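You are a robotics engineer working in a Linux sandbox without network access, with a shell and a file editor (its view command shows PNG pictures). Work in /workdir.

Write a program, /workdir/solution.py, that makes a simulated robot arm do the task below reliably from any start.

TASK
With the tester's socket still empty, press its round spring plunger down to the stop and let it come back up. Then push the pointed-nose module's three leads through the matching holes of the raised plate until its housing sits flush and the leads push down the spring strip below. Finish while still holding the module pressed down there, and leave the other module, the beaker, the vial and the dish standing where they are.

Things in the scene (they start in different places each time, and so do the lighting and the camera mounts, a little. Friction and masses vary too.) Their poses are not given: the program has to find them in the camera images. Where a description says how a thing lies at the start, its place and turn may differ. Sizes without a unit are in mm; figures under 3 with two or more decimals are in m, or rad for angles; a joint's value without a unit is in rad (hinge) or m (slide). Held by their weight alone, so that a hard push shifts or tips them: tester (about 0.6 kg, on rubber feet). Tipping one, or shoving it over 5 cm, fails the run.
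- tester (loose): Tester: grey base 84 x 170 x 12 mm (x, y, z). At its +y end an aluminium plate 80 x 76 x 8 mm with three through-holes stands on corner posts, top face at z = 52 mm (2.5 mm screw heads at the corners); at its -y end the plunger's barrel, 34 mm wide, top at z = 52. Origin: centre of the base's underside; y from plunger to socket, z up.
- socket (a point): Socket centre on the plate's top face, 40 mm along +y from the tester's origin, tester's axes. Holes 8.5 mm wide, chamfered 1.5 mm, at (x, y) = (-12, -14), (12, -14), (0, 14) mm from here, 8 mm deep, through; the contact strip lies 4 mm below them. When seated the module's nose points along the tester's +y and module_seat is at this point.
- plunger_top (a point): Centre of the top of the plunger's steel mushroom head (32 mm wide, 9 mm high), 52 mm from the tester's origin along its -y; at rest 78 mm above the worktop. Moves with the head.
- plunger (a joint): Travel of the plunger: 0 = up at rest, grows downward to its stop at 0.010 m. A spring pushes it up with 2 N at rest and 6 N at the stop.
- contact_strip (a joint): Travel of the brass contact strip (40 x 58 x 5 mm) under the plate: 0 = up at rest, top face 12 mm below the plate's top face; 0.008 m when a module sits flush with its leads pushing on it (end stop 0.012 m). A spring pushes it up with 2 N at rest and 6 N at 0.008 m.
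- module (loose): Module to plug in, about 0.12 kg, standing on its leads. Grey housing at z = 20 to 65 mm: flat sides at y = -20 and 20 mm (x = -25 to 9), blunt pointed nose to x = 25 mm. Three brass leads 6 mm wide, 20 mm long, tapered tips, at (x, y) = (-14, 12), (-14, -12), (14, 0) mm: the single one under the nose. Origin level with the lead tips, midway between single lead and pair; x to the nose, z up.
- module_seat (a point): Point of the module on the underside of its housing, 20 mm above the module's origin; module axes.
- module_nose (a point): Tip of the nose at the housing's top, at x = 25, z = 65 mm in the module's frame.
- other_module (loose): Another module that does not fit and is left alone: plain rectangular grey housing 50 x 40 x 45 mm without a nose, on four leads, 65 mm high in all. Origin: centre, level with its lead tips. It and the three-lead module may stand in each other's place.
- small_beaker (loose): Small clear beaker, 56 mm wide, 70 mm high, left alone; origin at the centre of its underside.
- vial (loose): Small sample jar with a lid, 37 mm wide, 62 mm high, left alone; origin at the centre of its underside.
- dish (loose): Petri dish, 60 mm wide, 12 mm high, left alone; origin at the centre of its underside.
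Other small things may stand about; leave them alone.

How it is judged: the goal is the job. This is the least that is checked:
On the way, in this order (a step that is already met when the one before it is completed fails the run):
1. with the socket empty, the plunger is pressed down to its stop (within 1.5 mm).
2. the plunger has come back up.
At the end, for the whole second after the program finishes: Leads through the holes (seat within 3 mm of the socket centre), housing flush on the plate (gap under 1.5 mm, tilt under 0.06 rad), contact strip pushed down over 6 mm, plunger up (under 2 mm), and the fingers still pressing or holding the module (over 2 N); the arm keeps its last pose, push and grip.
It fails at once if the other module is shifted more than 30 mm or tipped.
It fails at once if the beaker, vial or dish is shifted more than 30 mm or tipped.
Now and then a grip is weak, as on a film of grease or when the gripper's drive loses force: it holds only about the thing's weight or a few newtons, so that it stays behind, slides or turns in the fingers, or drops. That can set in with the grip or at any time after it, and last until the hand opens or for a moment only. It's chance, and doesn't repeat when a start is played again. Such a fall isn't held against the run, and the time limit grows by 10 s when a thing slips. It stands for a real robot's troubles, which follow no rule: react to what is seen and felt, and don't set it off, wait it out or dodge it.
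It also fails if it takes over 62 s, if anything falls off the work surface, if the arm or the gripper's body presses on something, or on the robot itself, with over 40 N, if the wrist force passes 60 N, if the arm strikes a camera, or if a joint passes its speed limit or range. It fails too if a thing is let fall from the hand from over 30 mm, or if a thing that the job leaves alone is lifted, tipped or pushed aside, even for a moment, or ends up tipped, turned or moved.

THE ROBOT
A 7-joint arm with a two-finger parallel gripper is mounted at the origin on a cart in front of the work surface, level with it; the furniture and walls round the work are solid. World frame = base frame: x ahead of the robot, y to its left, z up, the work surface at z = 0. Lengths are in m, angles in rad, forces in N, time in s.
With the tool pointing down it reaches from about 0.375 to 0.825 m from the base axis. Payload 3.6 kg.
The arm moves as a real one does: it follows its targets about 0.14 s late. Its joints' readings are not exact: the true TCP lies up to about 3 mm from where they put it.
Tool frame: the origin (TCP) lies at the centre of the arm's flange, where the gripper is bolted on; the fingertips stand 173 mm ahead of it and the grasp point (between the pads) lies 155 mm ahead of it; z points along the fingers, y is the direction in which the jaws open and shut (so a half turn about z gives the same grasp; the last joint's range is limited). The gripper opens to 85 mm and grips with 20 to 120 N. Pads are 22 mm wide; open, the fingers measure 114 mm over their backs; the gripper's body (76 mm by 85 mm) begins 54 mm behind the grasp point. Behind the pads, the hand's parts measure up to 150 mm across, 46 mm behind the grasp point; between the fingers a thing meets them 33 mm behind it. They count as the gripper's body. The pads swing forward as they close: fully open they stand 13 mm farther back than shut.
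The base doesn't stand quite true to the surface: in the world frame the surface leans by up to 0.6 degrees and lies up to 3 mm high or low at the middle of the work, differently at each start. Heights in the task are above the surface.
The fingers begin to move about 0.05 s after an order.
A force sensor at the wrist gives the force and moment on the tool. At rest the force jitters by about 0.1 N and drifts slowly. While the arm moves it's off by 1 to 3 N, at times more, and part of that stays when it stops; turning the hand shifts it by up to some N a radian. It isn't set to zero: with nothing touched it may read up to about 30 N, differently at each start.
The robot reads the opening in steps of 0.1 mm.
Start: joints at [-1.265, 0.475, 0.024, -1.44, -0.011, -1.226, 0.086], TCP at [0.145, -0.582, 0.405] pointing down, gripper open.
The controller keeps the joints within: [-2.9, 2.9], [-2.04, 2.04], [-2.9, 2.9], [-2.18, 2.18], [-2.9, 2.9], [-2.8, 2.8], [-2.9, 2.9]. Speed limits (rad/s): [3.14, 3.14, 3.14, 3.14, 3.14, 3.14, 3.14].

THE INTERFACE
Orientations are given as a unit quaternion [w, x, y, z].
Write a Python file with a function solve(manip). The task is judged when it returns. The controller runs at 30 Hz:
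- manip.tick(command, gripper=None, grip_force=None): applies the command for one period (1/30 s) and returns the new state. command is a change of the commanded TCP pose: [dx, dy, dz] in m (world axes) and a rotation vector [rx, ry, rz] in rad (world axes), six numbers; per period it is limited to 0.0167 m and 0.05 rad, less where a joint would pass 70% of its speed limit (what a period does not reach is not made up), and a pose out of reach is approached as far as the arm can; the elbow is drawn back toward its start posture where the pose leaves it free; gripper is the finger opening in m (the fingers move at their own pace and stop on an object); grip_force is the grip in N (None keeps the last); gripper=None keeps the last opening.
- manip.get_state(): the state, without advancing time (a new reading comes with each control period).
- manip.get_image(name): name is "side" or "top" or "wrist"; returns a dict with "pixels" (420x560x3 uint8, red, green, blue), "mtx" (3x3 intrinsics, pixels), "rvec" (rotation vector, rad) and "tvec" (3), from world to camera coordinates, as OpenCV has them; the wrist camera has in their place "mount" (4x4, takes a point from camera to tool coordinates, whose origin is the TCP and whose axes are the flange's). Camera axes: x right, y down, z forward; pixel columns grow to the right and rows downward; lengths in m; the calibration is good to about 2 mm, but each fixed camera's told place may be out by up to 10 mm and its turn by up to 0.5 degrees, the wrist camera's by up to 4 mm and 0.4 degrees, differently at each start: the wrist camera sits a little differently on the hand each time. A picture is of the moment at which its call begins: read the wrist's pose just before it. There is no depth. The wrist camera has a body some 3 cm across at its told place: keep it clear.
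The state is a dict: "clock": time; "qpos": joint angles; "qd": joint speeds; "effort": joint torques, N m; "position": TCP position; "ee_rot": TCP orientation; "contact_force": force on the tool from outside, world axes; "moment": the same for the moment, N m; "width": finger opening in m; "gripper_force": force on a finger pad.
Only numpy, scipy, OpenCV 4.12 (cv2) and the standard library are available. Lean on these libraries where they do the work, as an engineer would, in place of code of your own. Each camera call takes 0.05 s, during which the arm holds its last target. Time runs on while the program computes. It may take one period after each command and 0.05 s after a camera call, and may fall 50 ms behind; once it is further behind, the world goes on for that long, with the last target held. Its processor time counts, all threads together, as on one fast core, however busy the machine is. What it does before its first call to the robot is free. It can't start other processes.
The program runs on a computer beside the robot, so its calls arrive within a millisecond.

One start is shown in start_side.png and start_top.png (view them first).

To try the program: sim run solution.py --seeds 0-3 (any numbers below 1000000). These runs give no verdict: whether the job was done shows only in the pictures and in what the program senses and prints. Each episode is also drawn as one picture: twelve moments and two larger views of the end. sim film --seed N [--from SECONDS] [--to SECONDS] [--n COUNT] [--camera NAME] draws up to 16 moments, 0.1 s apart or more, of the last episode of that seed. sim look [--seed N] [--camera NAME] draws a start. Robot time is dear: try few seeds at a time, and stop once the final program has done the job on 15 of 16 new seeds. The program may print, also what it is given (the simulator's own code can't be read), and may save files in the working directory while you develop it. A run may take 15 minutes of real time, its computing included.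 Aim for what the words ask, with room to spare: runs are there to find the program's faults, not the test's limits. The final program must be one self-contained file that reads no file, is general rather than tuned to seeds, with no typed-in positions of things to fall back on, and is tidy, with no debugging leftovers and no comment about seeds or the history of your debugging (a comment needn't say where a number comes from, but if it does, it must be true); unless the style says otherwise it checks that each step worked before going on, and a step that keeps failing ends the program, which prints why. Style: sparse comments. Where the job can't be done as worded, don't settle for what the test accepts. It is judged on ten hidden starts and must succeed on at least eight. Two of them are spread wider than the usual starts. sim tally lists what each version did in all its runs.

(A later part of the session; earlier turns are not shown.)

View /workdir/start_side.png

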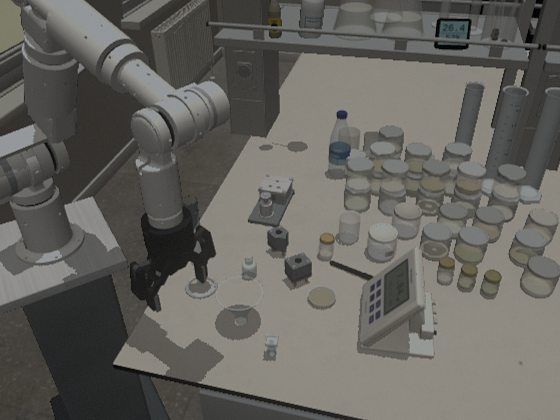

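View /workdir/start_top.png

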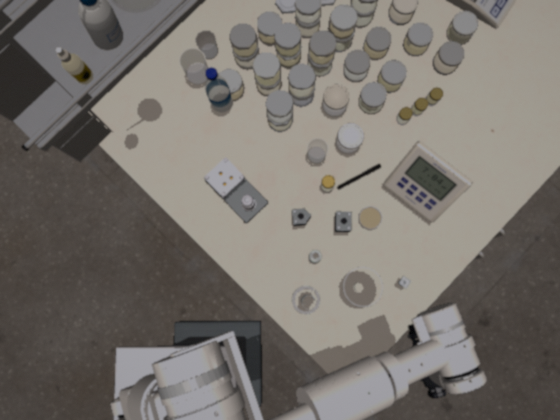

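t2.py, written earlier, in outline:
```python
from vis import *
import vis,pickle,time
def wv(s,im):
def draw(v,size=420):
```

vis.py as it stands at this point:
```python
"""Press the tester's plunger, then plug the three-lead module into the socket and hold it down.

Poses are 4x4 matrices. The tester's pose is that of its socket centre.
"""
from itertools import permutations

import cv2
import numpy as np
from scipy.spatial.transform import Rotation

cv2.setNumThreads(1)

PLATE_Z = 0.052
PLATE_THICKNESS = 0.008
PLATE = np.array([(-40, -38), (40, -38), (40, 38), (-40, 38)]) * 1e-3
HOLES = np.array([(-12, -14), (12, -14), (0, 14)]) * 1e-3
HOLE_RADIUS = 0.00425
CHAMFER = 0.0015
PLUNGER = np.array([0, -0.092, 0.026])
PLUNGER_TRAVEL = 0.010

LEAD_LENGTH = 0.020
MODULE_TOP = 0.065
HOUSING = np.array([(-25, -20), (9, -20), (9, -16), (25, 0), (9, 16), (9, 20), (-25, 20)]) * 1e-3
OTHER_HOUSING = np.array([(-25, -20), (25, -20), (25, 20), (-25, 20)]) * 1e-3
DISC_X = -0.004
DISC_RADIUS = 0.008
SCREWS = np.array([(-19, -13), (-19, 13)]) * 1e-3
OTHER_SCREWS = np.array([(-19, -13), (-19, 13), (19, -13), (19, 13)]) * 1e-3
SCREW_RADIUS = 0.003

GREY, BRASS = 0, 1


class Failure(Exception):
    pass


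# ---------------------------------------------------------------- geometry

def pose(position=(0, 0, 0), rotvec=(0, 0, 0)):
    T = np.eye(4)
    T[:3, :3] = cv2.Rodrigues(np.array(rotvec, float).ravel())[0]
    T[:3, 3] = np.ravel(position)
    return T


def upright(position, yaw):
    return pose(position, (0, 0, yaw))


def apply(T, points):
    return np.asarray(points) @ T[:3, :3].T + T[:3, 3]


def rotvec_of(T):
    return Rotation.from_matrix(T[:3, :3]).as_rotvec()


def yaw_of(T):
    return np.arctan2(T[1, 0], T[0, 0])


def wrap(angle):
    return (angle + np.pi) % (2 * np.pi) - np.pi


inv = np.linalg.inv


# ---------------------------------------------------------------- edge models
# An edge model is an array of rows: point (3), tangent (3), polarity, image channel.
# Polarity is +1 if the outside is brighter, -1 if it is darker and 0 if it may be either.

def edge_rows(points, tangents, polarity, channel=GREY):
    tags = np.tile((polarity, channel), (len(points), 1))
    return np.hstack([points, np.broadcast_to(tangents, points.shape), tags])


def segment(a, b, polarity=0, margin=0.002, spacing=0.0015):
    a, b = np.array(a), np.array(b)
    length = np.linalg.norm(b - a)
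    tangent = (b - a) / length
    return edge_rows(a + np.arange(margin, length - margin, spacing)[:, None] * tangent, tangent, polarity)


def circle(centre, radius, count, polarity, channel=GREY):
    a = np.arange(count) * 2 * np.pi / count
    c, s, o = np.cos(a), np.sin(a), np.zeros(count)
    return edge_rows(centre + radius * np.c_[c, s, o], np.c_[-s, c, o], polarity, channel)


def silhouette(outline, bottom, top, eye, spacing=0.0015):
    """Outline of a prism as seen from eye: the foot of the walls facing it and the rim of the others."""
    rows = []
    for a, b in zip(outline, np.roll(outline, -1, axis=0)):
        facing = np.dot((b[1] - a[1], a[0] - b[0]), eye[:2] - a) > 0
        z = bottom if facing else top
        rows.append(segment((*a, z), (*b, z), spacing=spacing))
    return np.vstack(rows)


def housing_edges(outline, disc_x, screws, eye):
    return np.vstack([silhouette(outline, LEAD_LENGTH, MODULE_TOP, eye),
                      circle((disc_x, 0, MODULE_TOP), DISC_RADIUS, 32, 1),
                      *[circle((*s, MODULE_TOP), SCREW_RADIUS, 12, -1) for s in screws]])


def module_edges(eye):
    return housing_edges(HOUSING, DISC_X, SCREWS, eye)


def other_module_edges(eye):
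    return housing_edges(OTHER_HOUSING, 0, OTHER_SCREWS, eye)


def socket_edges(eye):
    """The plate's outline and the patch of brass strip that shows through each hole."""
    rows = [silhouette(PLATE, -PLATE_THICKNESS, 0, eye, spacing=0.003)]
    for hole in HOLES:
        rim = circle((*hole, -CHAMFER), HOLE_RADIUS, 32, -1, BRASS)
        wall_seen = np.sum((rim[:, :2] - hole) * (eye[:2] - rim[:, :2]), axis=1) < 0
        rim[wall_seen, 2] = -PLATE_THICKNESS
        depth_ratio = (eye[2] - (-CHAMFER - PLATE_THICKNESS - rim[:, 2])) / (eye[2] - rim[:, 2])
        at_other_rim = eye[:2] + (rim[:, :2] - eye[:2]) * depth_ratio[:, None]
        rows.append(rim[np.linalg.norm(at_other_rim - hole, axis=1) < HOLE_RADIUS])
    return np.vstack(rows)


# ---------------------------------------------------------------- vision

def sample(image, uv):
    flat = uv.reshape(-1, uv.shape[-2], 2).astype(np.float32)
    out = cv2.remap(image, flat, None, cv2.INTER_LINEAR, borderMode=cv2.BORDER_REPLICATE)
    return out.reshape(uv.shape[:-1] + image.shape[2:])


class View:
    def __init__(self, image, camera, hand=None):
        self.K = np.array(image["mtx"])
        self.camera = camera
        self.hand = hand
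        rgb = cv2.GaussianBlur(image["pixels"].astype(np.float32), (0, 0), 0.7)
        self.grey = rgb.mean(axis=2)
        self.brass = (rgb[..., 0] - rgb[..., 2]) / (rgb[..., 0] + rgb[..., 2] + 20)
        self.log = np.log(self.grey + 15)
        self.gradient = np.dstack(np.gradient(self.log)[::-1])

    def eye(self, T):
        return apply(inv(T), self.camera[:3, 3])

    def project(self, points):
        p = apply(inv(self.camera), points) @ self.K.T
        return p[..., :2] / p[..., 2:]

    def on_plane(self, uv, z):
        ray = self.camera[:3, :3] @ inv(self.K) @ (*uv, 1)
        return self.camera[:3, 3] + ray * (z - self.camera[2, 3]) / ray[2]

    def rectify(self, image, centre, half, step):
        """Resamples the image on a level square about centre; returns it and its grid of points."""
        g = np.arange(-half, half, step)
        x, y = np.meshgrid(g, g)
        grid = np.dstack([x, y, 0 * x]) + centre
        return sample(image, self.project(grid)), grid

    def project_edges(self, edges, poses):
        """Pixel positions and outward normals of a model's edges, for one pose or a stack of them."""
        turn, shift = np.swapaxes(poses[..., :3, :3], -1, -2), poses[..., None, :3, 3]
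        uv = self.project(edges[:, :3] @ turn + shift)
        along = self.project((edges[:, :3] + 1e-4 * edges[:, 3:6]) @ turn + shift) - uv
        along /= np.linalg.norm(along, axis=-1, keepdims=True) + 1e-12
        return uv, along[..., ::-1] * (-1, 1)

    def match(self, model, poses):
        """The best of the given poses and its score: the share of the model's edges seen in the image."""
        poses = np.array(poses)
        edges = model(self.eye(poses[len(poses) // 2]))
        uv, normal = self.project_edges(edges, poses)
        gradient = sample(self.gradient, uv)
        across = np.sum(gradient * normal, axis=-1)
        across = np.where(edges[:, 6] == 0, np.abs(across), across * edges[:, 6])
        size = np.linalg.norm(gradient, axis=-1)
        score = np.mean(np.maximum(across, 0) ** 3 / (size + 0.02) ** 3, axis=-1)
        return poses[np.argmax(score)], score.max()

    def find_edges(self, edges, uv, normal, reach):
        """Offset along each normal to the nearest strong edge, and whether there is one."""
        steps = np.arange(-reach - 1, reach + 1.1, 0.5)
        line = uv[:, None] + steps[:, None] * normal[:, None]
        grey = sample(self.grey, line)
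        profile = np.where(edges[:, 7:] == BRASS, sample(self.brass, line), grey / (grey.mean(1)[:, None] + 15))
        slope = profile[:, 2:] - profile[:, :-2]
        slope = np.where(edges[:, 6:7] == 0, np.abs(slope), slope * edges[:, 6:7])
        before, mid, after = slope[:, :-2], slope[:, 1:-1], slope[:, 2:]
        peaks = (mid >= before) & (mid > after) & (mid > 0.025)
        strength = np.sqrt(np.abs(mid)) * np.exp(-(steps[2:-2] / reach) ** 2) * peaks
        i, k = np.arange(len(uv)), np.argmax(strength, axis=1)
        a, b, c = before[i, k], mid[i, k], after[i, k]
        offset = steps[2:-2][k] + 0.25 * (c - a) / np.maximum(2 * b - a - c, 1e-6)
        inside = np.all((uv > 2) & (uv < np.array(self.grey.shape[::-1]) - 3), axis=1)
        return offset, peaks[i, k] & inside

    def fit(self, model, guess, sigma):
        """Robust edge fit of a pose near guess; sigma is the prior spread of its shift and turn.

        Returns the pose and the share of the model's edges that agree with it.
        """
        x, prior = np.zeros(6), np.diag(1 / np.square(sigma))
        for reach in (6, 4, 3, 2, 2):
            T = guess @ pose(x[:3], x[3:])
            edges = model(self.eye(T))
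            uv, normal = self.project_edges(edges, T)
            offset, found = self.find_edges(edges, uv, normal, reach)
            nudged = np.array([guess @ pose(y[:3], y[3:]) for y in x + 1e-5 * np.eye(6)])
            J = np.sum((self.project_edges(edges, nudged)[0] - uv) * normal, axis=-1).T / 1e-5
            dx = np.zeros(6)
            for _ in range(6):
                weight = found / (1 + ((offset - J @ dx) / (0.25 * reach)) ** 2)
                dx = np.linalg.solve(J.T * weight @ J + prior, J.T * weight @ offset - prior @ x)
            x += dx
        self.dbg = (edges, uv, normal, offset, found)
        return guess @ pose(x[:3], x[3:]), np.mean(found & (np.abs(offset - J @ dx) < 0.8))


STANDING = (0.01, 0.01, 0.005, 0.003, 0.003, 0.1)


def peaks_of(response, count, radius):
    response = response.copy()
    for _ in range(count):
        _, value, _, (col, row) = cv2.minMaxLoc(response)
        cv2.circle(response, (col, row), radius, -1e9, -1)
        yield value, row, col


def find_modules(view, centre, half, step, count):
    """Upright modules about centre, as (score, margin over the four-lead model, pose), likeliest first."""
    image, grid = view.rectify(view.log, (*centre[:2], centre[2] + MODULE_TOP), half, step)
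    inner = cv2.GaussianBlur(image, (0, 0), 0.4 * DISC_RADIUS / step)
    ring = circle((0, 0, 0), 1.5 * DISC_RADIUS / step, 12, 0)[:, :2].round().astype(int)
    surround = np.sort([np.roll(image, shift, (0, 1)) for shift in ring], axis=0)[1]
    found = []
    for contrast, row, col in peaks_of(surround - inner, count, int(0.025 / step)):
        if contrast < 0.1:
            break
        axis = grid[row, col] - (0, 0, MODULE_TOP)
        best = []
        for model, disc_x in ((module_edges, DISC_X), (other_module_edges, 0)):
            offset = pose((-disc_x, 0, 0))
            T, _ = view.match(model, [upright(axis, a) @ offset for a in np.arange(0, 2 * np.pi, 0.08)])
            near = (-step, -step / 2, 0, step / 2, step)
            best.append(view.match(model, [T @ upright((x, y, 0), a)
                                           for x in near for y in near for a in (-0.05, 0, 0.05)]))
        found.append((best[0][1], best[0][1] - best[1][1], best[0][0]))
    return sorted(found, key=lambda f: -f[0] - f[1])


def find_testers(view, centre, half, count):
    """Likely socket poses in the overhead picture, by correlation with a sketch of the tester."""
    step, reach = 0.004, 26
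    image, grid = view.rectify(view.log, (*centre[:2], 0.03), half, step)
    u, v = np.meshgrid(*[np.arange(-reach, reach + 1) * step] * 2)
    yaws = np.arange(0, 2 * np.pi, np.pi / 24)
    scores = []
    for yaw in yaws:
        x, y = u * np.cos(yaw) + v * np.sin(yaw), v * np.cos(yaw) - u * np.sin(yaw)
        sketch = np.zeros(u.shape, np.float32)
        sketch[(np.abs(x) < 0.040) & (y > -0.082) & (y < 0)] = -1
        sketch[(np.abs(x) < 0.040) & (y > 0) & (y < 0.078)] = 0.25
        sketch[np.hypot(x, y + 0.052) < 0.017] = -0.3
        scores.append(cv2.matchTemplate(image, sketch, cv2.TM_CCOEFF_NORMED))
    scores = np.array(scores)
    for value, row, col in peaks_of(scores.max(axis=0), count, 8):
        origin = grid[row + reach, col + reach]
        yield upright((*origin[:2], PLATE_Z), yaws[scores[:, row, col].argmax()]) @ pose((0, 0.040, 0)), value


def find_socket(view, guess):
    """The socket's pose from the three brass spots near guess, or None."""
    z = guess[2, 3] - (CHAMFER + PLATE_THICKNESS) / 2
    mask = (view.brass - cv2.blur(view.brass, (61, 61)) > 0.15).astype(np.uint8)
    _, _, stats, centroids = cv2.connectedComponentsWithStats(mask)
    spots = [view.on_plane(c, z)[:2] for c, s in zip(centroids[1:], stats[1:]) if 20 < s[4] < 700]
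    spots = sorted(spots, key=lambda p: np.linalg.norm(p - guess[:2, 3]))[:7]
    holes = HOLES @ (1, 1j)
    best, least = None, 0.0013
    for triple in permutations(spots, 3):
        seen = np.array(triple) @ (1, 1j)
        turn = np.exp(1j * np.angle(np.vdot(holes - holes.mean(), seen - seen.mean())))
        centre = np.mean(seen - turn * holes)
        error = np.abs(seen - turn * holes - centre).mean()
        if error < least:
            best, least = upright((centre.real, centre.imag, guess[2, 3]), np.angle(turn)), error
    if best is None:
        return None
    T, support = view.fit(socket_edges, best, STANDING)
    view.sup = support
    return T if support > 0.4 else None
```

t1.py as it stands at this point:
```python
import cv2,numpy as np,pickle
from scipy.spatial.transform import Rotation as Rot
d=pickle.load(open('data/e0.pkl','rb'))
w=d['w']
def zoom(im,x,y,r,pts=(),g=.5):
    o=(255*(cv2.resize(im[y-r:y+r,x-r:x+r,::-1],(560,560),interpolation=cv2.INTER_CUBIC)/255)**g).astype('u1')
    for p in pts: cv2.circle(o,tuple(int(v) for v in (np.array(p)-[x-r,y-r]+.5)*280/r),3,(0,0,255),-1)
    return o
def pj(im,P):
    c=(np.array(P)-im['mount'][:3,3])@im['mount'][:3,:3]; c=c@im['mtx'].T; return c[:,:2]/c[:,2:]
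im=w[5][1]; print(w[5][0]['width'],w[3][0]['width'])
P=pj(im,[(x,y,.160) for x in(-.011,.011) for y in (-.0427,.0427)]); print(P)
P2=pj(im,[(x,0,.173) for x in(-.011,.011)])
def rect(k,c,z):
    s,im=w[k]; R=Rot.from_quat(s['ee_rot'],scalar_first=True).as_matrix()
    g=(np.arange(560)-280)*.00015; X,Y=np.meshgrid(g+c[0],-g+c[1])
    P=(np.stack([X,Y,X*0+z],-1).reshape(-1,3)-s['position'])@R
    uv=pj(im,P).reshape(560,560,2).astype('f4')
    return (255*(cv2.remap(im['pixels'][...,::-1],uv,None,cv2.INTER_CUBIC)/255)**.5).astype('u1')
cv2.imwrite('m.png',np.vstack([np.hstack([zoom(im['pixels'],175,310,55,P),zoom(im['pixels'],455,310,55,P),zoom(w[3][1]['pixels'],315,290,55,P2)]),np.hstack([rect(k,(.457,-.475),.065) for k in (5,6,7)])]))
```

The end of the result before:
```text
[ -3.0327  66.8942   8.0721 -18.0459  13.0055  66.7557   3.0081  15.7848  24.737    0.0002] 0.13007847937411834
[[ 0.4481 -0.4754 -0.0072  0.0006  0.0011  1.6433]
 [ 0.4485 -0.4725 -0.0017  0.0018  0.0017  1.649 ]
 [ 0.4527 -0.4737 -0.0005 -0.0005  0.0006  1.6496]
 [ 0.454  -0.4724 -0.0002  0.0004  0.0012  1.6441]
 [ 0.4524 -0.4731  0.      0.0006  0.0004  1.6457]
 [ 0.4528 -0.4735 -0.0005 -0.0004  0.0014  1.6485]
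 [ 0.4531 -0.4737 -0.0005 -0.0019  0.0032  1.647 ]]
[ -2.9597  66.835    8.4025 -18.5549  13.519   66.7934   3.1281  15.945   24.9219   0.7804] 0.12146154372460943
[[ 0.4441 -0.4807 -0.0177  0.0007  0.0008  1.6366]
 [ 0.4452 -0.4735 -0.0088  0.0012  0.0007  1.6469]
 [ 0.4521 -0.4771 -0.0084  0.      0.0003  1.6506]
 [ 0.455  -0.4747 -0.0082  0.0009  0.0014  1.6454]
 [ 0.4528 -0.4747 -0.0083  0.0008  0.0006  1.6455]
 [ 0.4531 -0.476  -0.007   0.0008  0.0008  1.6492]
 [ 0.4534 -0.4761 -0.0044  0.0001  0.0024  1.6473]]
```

```bash
cd /workdir; mkdir -p tops; for i in 1 2 3 4 5 6 7 8; do cp pics/look_$i.png tops/$((i-1)).png; done; for s in $(seq 8 39); do f=$(sim look --seed $s --camera top | awk '{print $2}'); cp $f tops/$s.png; done
python3 - <<'E'
s=open('vis.py').read()
s=s.replace('''HOUSING = np.array([(-25, -20), (9, -20), (9, -16), (25, 0), (9, 16), (9, 20), (-25, 20)]) * 1e-3''','''HOUSING = np.array([(-25, -20), (9, -20), (9, -15.8), (24.8, 0), (9, 15.8), (9, 20), (-25, 20)]) * 1e-3''')
s=s.replace("DISC_X = -0.004","MARKS_Z = 0.0667\nDISC_X = -0.003").replace("(-19, -13), (-19, 13)]","(-18, -13), (-18, 13)]").replace("(-19, -13), (-19, 13), (19, -13), (19, 13)","(-18, -13), (-18, 13), (18, -13), (18, 13)")
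s=s.replace("(disc_x, 0, MODULE_TOP)","(disc_x, 0, MARKS_Z)").replace("(*s, MODULE_TOP)","(*s, MARKS_Z)")
s=s.replace("HOLES = np","BASE = np.array([(-42, -125), (42, -125), (42, 45), (-42, 45)]) * 1e-3\nHOLES = np")
a=s.index("def find_modules"); b=s.index("def find_socket")
s=s[:a]+'''def around(T, step, count, turns):
    shifts = np.arange(-count, count + 1) * step
    return np.array([T @ upright((x, y, 0), 0) for x in shifts for y in shifts])[:, None] @ np.array(
        [upright((0, 0, 0), a) for a in turns])


def find_modules(view, centre, half, step, count):
    """Upright modules about centre, as (score, margin over the four-lead model, pose), likeliest first."""
    image, grid = view.rectify(view.log, np.add(centre, (0, 0, MARKS_Z)), half, step)
    inner = cv2.GaussianBlur(image, (0, 0), 0.4 * DISC_RADIUS / step)
    ring = circle((0, 0, 0), 1.5 * DISC_RADIUS / step, 12, 0)[:, :2].round().astype(int)
    surround = np.sort([np.roll(image, shift, (0, 1)) for shift in ring], axis=0)[1]
    found = []
    for contrast, row, col in peaks_of(surround - inner, count, int(0.025 / step)):
        if contrast < 0.1:
            break
        axis, _ = view.match(disc_edges, around(pose(grid[row, col] - (0, 0, MARKS_Z)), step / 2, 6, [0]))
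        best = []
        for model, disc_x in ((module_edges, DISC_X), (other_module_edges, 0)):
            T, _ = view.match(model, around(axis, 0, 0, np.arange(0, 2 * np.pi, 0.06)) @ pose((-disc_x, 0, 0)))
            best.append(view.match(model, around(T, step / 2, 2, (-0.04, 0, 0.04))))
        found.append((best[0][1], best[0][1] - best[1][1], best[0][0]))
    return sorted(found, key=lambda f: -f[0] - f[1])


def find_testers(view, centre, half, count):
    """Likely socket poses in the overhead picture, likeliest first."""
    step, reach, middle_z = 0.004, 26, 0.03
    image, grid = view.rectify(view.log, np.add(centre, (0, 0, middle_z)), half, step)
    u, v = np.meshgrid(*[np.arange(-reach, reach + 1) * step] * 2)
    yaws = np.arange(0, 2 * np.pi, np.pi / 24)
    scores = []
    for yaw in yaws:
        x, y = u * np.cos(yaw) + v * np.sin(yaw), v * np.cos(yaw) - u * np.sin(yaw)
        sketch = np.zeros(u.shape, np.float32)
        sketch[(np.abs(x) < 0.040) & (y > -0.082) & (y < 0)] = -1
        sketch[(np.abs(x) < 0.040) & (y > 0) & (y < 0.078)] = 0.25
        sketch[np.hypot(x, y + 0.052) < 0.017] = -0.3
        scores.append(cv2.matchTemplate(image, sketch, cv2.TM_CCOEFF_NORMED))
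    scores = np.array(scores)
    spots = view.brass - cv2.blur(view.brass, (11, 11))
    found = []
    for likeness, row, col in peaks_of(scores.max(axis=0), count, 8):
        T = upright((*grid[row + reach, col + reach, :2], PLATE_Z), yaws[scores[:, row, col].argmax()])
        poses = around(T @ pose((0, 0.040, 0)), 0.002, 6, np.arange(-0.16, 0.17, 0.04)).reshape(-1, 4, 4)
        holes = np.c_[HOLES, [-0.005] * 3] @ np.swapaxes(poses[:, :3, :3], 1, 2) + poses[:, None, :3, 3]
        brass = sample(spots, view.project(holes)).min(axis=1)
        found.append((likeness + 10 * brass.max(), poses[brass.argmax()], likeness))
    return sorted(found, key=lambda f: -f[0])


'''+s[b:]
s=s.replace("poses = np.array(poses)\n","poses = np.reshape(poses, (-1, 4, 4))\n")
s=s.replace('''def module_edges''','''def disc_edges(eye):
    return circle((0, 0, MARKS_Z), DISC_RADIUS, 32, 1)


def module_edges''')
open('vis.py','w').write(s)
E
cat > t4.py <<'E'
from t2 import *
d=pickle.load(open('data/e0.pkl','rb')); ims=[]
for s in range(40):
    im=dict(d['top']); b=cv2.imread(f'tops/{s}.png'); im['pixels']=b[...,::-1]
    top=View(im,inv(pose(im['tvec'],im['rvec']))); t=time.time()
    ts=find_testers(top,(.53,-.28,0),.5,12); ms=find_modules(top,(.53,-.28,0),.42,.002,12)
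    T=ts[0][1];M=ms[0][2]
    print(s,'%.2f'%(time.time()-t),np.round([ts[0][0],ts[0][2],ts[1][0]],2),T[:2,3],'th %.2f'%wrap(yaw_of(T)+np.pi/2-np.arctan2(T[1,3],T[0,3])),np.round([m[:2] for m in ms[:2]],2).ravel(),M[:2,3],'phi %.2f'%wrap(yaw_of(M)-np.arctan2(M[1,3],M[0,3])))
    b=cv2.resize(b,None,fx=1.5,fy=1.5)
    for X,o,z in((T,PLATE,0),(M,HOUSING,.065)): cv2.polylines(b,[(top.project(apply(X,np.c_[o,[z]*len(o)]))*1.5).round().astype('i4')],True,(0,0,255))
    ims.append(b[170:470,250:600])
tile(ims[:30],6)
E
python3 t4.py
```

View /workdir/m.png

```text
0 0.22 [1.84 0.76 0.8 ] [ 0.65 -0.2 ] th 0.22 [0.51 0.09 0.33 0.11] [ 0.4544 -0.4771] phi -1.41
1 0.21 [1.94 0.69 0.82] [ 0.6874 -0.1546] th 0.96 [0.52 0.16 0.34 0.08] [ 0.548  -0.3428] phi 1.40
2 0.22 [0.86 0.82 0.83] [ 0.3776 -0.464 ] th 1.51 [0.49 0.2  0.36 0.08] [ 0.4246 -0.2885] phi 1.38
3 0.21 [2.09 0.76 0.7 ] [ 0.6227 -0.0937] th 0.63 [0.49 0.14 0.32 0.02] [ 0.4915 -0.5143] phi 1.41
4 0.21 [1.91 0.75 0.79] [ 0.694  -0.0418] th 0.15 [0.44 0.01 0.44 0.  ] [ 0.4273 -0.3764] phi -2.62
5 0.21 [1.93 0.78 0.79] [ 0.6795 -0.1662] th 0.38 [ 0.43  0.08  0.47 -0.01] [ 0.4571 -0.3571] phi -2.22
6 0.21 [1.69 0.8  0.82] [ 0.6924 -0.1298] th 0.45 [ 0.41  0.09  0.39 -0.03] [ 0.4114 -0.2362] phi 2.78
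7 0.21 [2.16 0.73 0.76] [ 0.6089 -0.0539] th 0.26 [0.46 0.06 0.34 0.06] [ 0.4018 -0.308 ] phi -0.99
8 0.21 [2.14 0.74 0.81] [ 0.5662 -0.0911] th 0.80 [0.4  0.05 0.34 0.09] [ 0.37   -0.3242] phi -0.56
9 0.21 [0.8  0.78 0.79] [ 0.3617 -0.516 ] th 0.56 [ 0.44  0.1   0.43 -0.02] [ 0.4124 -0.2007] phi 0.93
10 0.21 [2.25 0.78 0.77] [ 0.656  -0.2215] th 0.46 [0.44 0.08 0.33 0.07] [ 0.436  -0.2596] phi 1.70
11 0.21 [1.77 0.74 0.75] [ 0.584 -0.254] th 0.37 [ 0.51  0.13  0.51 -0.05] [ 0.3831 -0.2643] phi -2.44
12 0.21 [2.06 0.85 0.76] [ 0.6582 -0.1278] th 0.28 [ 0.58  0.19  0.49 -0.  ] [ 0.5484 -0.2995] phi -1.64
13 0.22 [1.89 0.79 0.68] [ 0.6818 -0.1985] th 0.47 [0.41 0.08 0.29 0.07] [ 0.5439 -0.3206] phi -1.91
14 0.21 [1.67 0.71 0.67] [ 0.6094 -0.0166] th 0.67 [0.52 0.09 0.33 0.11] [ 0.5131 -0.1745] phi -2.34
15 0.21 [1.94 0.76 0.75] [ 0.642 -0.18 ] th 0.31 [0.39 0.11 0.32 0.13] [ 0.369  -0.2946] phi -1.65
16 0.21 [1.88 0.74 0.78] [ 0.7275 -0.1062] th 0.37 [0.52 0.1  0.3  0.08] [ 0.5227 -0.3417] phi 3.10
17 0.21 [1.67 0.8  0.82] [ 0.7148 -0.1192] th 0.43 [0.4  0.09 0.32 0.09] [ 0.4342 -0.2951] phi 1.58
18 0.21 [2.18 0.78 0.73] [ 0.608  -0.1495] th 0.33 [ 0.52  0.12  0.47 -0.05] [ 0.4179 -0.1526] phi 0.11
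19 0.22 [1.83 0.82 0.77] [ 0.6885 -0.0855] th 0.09 [ 0.42  0.03  0.47 -0.08] [ 0.4201 -0.1743] phi 2.75
20 0.21 [0.79 0.75 0.75] [ 0.3727 -0.4579] th -0.25 [0.49 0.07 0.36 0.13] [ 0.3958 -0.3008] phi 2.01
21 0.21 [1.62 0.73 0.79] [ 0.659  -0.1857] th 0.37 [0.42 0.07 0.36 0.12] [ 0.4659 -0.1966] phi -2.00
22 0.21 [2.35 0.84 0.71] [ 0.5622 -0.2277] th 0.91 [0.46 0.09 0.35 0.12] [ 0.385 -0.299] phi 2.26
23 0.22 [1.44 0.7  0.65] [ 0.6304 -0.1047] th 0.18 [0.43 0.09 0.31 0.06] [ 0.593  -0.2722] phi -2.71
24 0.21 [1.38 0.71 0.81] [ 0.6476 -0.0878] th 0.49 [0.45 0.11 0.34 0.06] [ 0.5398 -0.4262] phi 2.65
25 0.21 [1.49 0.81 0.73] [ 0.5693 -0.1326] th 0.45 [0.41 0.13 0.27 0.06] [ 0.5262 -0.3536] phi 2.81
26 0.21 [1.92 0.84 0.78] [ 0.7057 -0.096 ] th 0.70 [0.41 0.07 0.31 0.09] [ 0.4203 -0.2493] phi -2.49
27 0.22 [2.02 0.67 0.82] [ 0.6339 -0.2196] th 0.52 [0.43 0.08 0.45 0.03] [ 0.4591 -0.2542] phi -2.54
28 0.21 [1.12 0.65 0.79] [ 0.6665 -0.1578] th 0.32 [0.52 0.13 0.37 0.09] [ 0.5884 -0.258 ] phi -1.35
29 0.21 [2.46 0.77 0.67] [ 0.5392 -0.1316] th 0.37 [ 0.56  0.15  0.49 -0.04] [ 0.3985 -0.4369] phi 1.17
30 0.21 [1.48 0.67 0.84] [ 0.6342 -0.1768] th 0.70 [0.47 0.16 0.36 0.04] [ 0.3756 -0.2462] phi -0.10
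31 0.21 [1.67 0.66 0.78] [ 0.684  -0.1781] th 0.61 [0.41 0.04 0.36 0.03] [ 0.5721 -0.3114] phi -0.02
32 0.21 [1.68 0.74 0.75] [ 0.6705 -0.0023] th 0.27 [0.6  0.18 0.32 0.11] [ 0.5304 -0.1572] phi 0.95
33 0.21 [1.28 0.73 0.72] [ 0.6112 -0.1276] th 0.46 [0.6  0.18 0.33 0.1 ] [ 0.5365 -0.3326] phi -0.55
34 0.21 [1.76 0.81 0.79] [ 0.6634 -0.123 ] th 0.71 [0.43 0.1  0.31 0.02] [ 0.4742 -0.2388] phi 1.71
35 0.21 [2.2  0.82 0.77] [ 0.6321 -0.2029] th 1.05 [ 0.49  0.14  0.43 -0.02] [ 0.452  -0.3395] phi 2.74
36 0.22 [1.88 0.83 0.8 ] [ 0.6338 -0.2193] th 0.67 [0.39 0.02 0.35 0.  ] [ 0.4635 -0.3588] phi 1.52
37 0.21 [1.89 0.83 0.8 ] [ 0.6547 -0.2217] th 0.81 [0.57 0.16 0.37 0.06] [ 0.3719 -0.4411] phi 2.13
38 0.22 [2.23 0.82 0.85] [ 0.5814 -0.1985] th 0.81 [ 0.45  0.08  0.4  -0.06] [ 0.3753 -0.2011] phi -0.75
39 0.21 [1.84 0.57 0.67] [ 0.6329 -0.0397] th 0.28 [ 0.46  0.11  0.44 -0.11] [ 0.4652 -0.2626] phi -1.37
```

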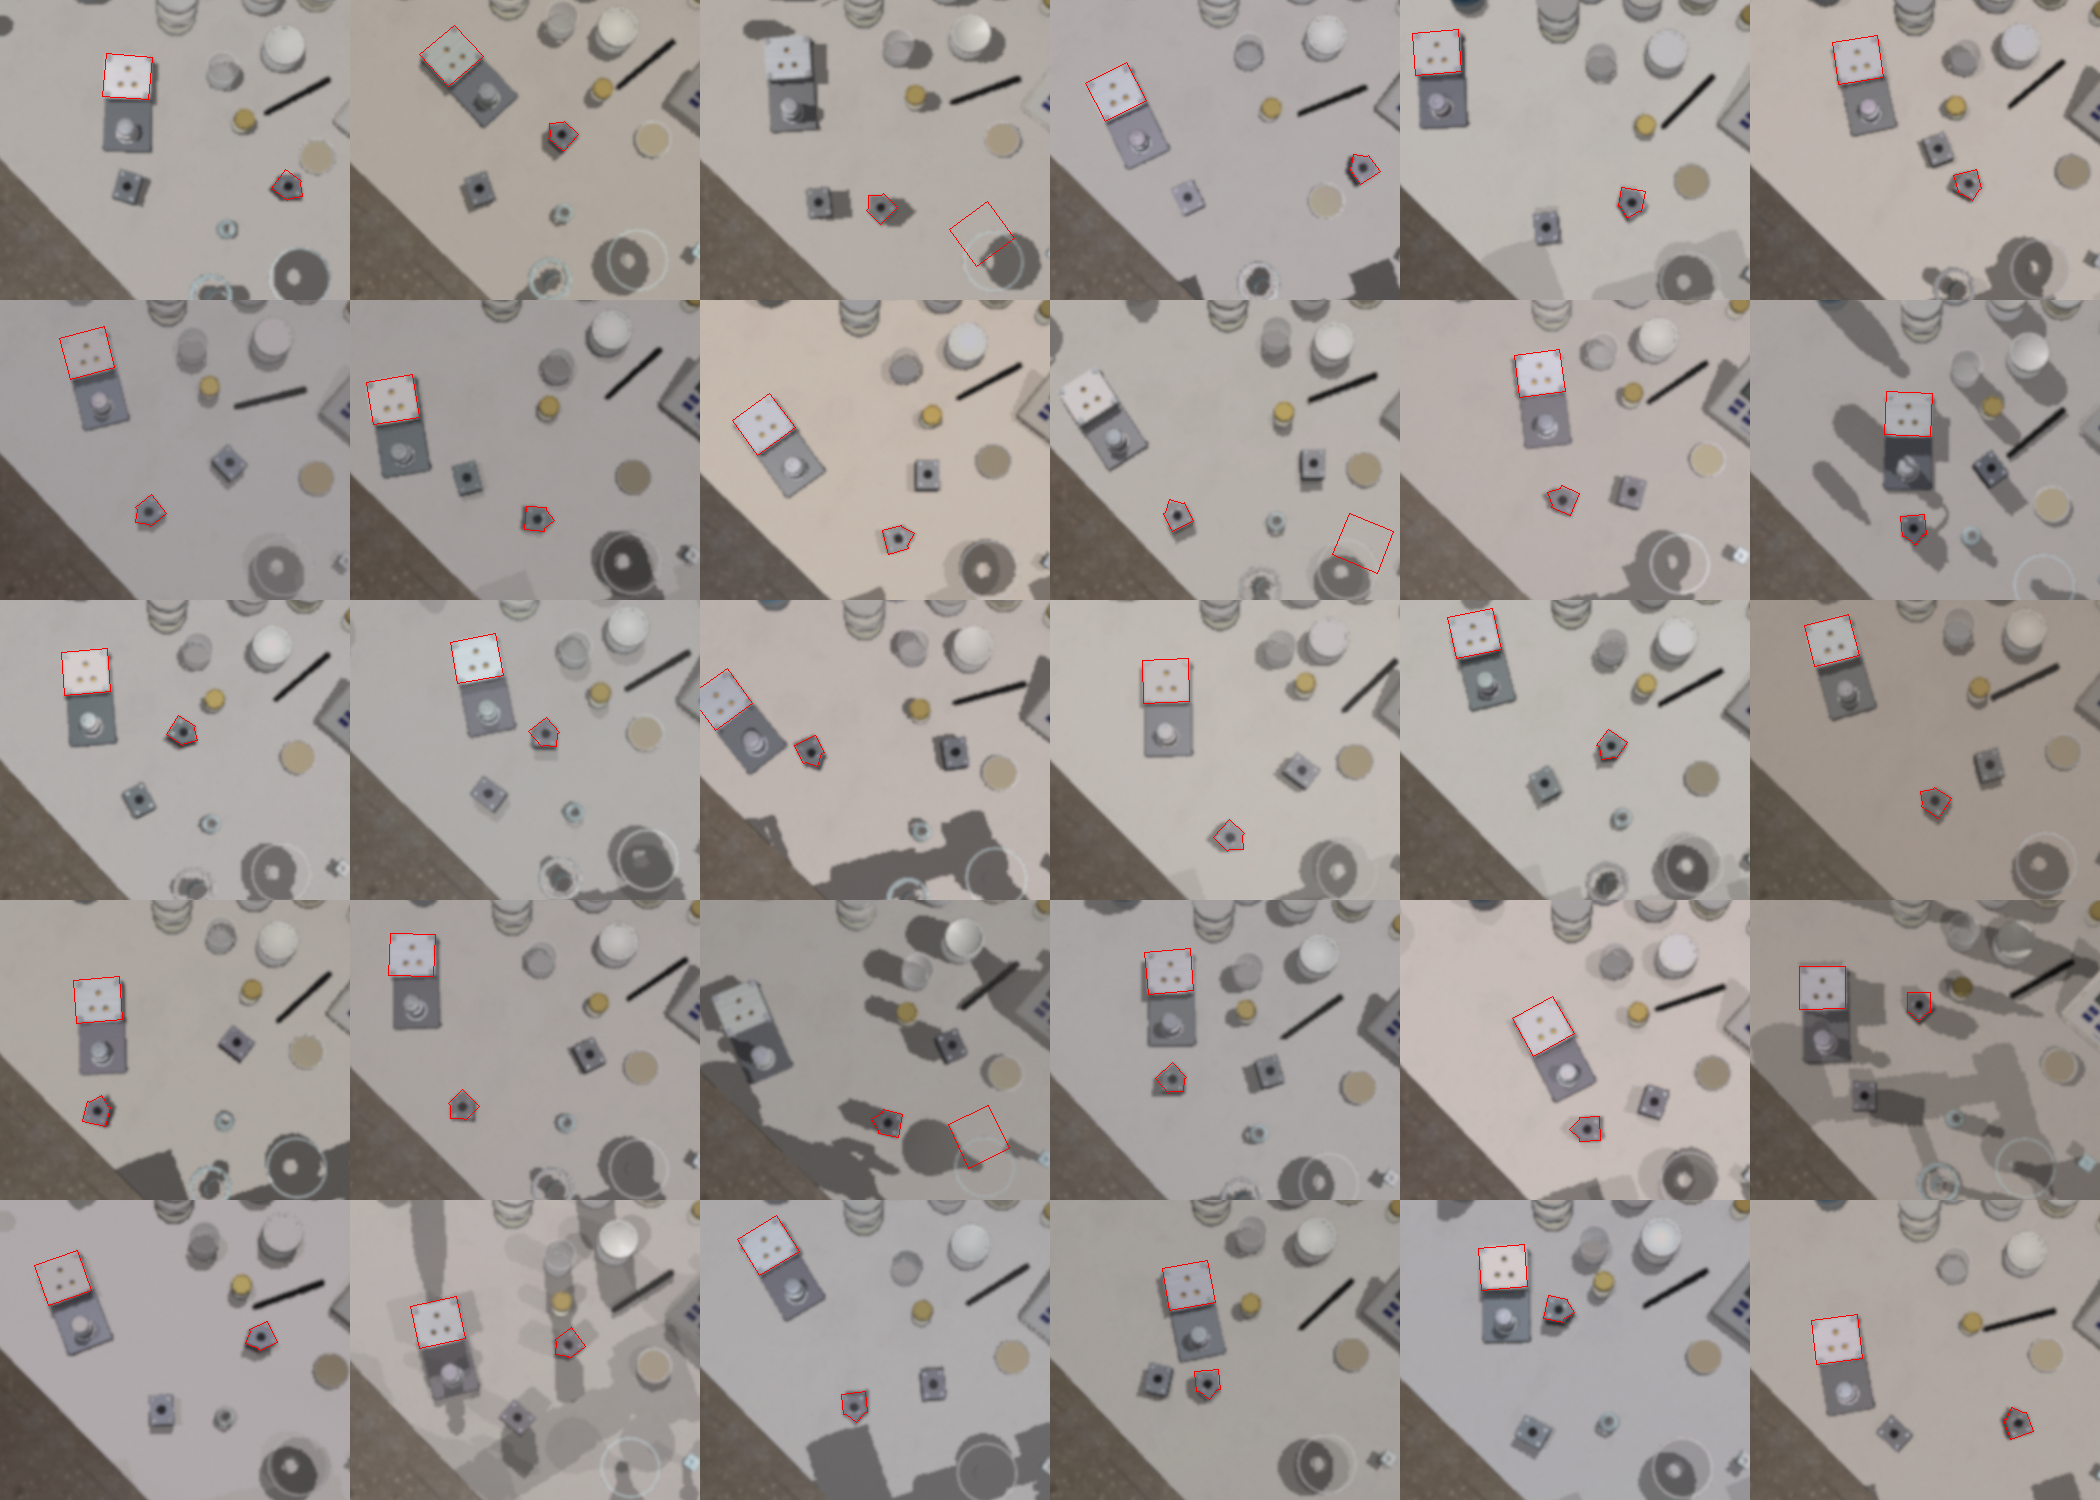

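```bash
cd /workdir; python3 - <<'E'
s=open('vis.py').read()
a=s.index("def find_testers"); b=s.index("def find_socket")
s=s[:a]+'''def find_testers(view, centre, half, count):
    """Likely socket poses in the overhead picture: three brass spots on a plate beside a darker base."""
    step = 0.002
    centre = np.add(centre, (0, 0, PLATE_Z))
    spots, grid = view.rectify(view.brass - cv2.blur(view.brass, (9, 9)), centre, half, step)
    shade = cv2.blur(view.rectify(view.log, centre, half, step)[0], (5, 5))

    def at(image, yaw, x, y):
        shift = apply(upright((0, 0, 0), yaw), (x, y, 0))[:2] / step
        return np.roll(image, -shift.round().astype(int)[::-1], (0, 1))

    yaws = np.arange(0, 2 * np.pi, 0.1)
    scores = []
    for yaw in yaws:
        brass = np.min([at(spots, yaw, *hole) for hole in HOLES], axis=0) - np.maximum(spots, 0)
        base = np.maximum(at(shade, yaw, -0.026, -0.065), at(shade, yaw, 0.026, -0.065))
        scores.append(brass + 0.05 * np.clip(shade - base, -0.3, 0.3))
    scores = np.array(scores)
    return [(value, upright(grid[row, col], yaws[scores[:, row, col].argmax()]))
            for value, row, col in peaks_of(scores.max(axis=0), count, 20)]


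'''+s[b:]
s=s.replace("BASE = np.array([(-42, -125), (42, -125), (42, 45), (-42, 45)]) * 1e-3\n","")
open('vis.py','w').write(s)
E
sed -i 's/np.round(\[ts\[0\]\[0\],ts\[0\]\[2\],ts\[1\]\[0\]\],2)/np.round([ts[0][0],ts[1][0]],3)/; s/,\.5,12)/,.45,3)/' t4.py; python3 t4.py | cut -c1-60
python3 - <<'E'
import sys; sys.path.insert(0,'/workdir')
from t2 import *
d=pickle.load(open('data/e0.pkl','rb'))
V=[View(d[n],inv(pose(d[n]['tvec'],d[n]['rvec']))) for n in('top','side')]
cv2.imwrite('m.png',cv2.resize(np.hstack([d[n]['pixels'][...,::-1] for n in('top','side')]),None,fx=1.6,fy=1.6))
P=[v.K@inv(v.camera)[:3] for v in V]
for a,b in [((216,76),(341,97)),((366,298),(246,277))]:
    X=cv2.triangulatePoints(P[0],P[1],np.array(a,float),np.array(b,float)).ravel(); print(X/X[3])
E
```

View /workdir/m.png

```text
0 0.29 [0.116 0.049] [ 0.65  -0.202] th 0.29 [0.51 0.09 0.33
1 0.25 [0.122 0.051] [ 0.686 -0.154] th 1.01 [0.52 0.16 0.34
2 0.25 [0.093 0.057] [ 0.684 -0.13 ] th 0.18 [0.49 0.2  0.36
3 0.25 [0.149 0.046] [ 0.62  -0.094] th 0.54 [0.49 0.14 0.32
4 0.25 [0.113 0.049] [ 0.692 -0.042] th 0.05 [0.44 0.01 0.44
5 0.25 [0.115 0.055] [ 0.68  -0.166] th 0.43 [ 0.43  0.08  0
6 0.25 [0.102 0.04 ] [ 0.69  -0.132] th 0.48 [ 0.41  0.09  0
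7 0.25 [0.157 0.054] [ 0.608 -0.054] th 0.28 [0.46 0.06 0.34
8 0.25 [0.153 0.043] [ 0.566 -0.09 ] th 0.85 [0.4  0.05 0.34
9 0.25 [0.11  0.051] [ 0.614 -0.046] th 0.66 [ 0.44  0.1   0
10 0.24 [0.143 0.049] [ 0.654 -0.222] th 0.41 [0.44 0.08 0.3
11 0.25 [0.116 0.051] [ 0.582 -0.254] th 0.40 [ 0.51  0.13  
12 0.25 [0.133 0.054] [ 0.658 -0.128] th 0.38 [ 0.58  0.19  
13 0.24 [0.121 0.041] [ 0.68 -0.2 ] th 0.57 [0.41 0.08 0.29 
14 0.24 [0.145 0.048] [ 0.606 -0.016] th 0.71 [0.52 0.09 0.3
15 0.27 [0.127 0.04 ] [ 0.642 -0.18 ] th 0.26 [0.39 0.11 0.3
16 0.24 [0.115 0.046] [ 0.726 -0.106] th 0.43 [0.52 0.1  0.3
17 0.24 [0.101 0.038] [ 0.712 -0.12 ] th 0.45 [0.4  0.09 0.3
18 0.24 [0.136 0.051] [ 0.608 -0.15 ] th 0.23 [ 0.52  0.12  
19 0.24 [0.114 0.052] [ 0.688 -0.086] th 0.11 [ 0.42  0.03  
20 0.24 [0.075 0.049] [ 0.594 -0.052] th 0.47 [0.49 0.07 0.3
21 0.25 [0.097 0.05 ] [ 0.656 -0.188] th 0.27 [0.42 0.07 0.3
22 0.25 [0.157 0.046] [ 0.56  -0.228] th 0.87 [0.46 0.09 0.3
23 0.24 [0.078 0.054] [ 0.628 -0.106] th 0.25 [0.43 0.09 0.3
24 0.24 [0.076 0.053] [ 0.648 -0.088] th 0.52 [0.45 0.11 0.3
25 0.24 [0.072 0.036] [ 0.568 -0.134] th 0.52 [0.41 0.13 0.2
26 0.26 [0.109 0.042] [ 0.704 -0.096] th 0.72 [0.41 0.07 0.3
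27 0.25 [0.136 0.052] [ 0.632 -0.22 ] th 0.42 [0.43 0.08 0.4
28 0.24 [0.059 0.057] [ 0.822 -0.648] th 3.04 [0.52 0.13 0.3
29 0.24 [0.17  0.051] [ 0.538 -0.132] th 0.33 [ 0.56  0.15  
30 0.24 [0.093 0.048] [ 0.634 -0.178] th 0.66 [0.47 0.16 0.3
31 0.24 [0.105 0.053] [ 0.682 -0.178] th 0.54 [0.41 0.04 0.3
32 0.24 [0.103 0.052] [ 0.668 -0.004] th 0.29 [0.6  0.18 0.3
33 0.25 [0.064 0.054] [ 0.61  -0.128] th 0.39 [0.6  0.18 0.3
34 0.25 [0.101 0.034] [ 0.662 -0.124] th 0.77 [0.43 0.1  0.3
35 0.25 [0.134 0.035] [ 0.632 -0.204] th 1.00 [ 0.49  0.14  
36 0.24 [0.098 0.044] [ 0.632 -0.222] th 0.63 [0.39 0.02 0.3
37 0.24 [0.113 0.049] [ 0.654 -0.222] th 0.81 [0.57 0.16 0.3
38 0.24 [0.143 0.037] [ 0.58 -0.2 ] th 0.72 [ 0.45  0.08  0.
39 0.24 [0.128 0.047] [ 0.632 -0.04 ] th 0.25 [ 0.46  0.11  
[ 0.8193 -0.1223  0.2096  1.    ]
[ 0.3094 -0.4878  0.0846  1.    ]
```

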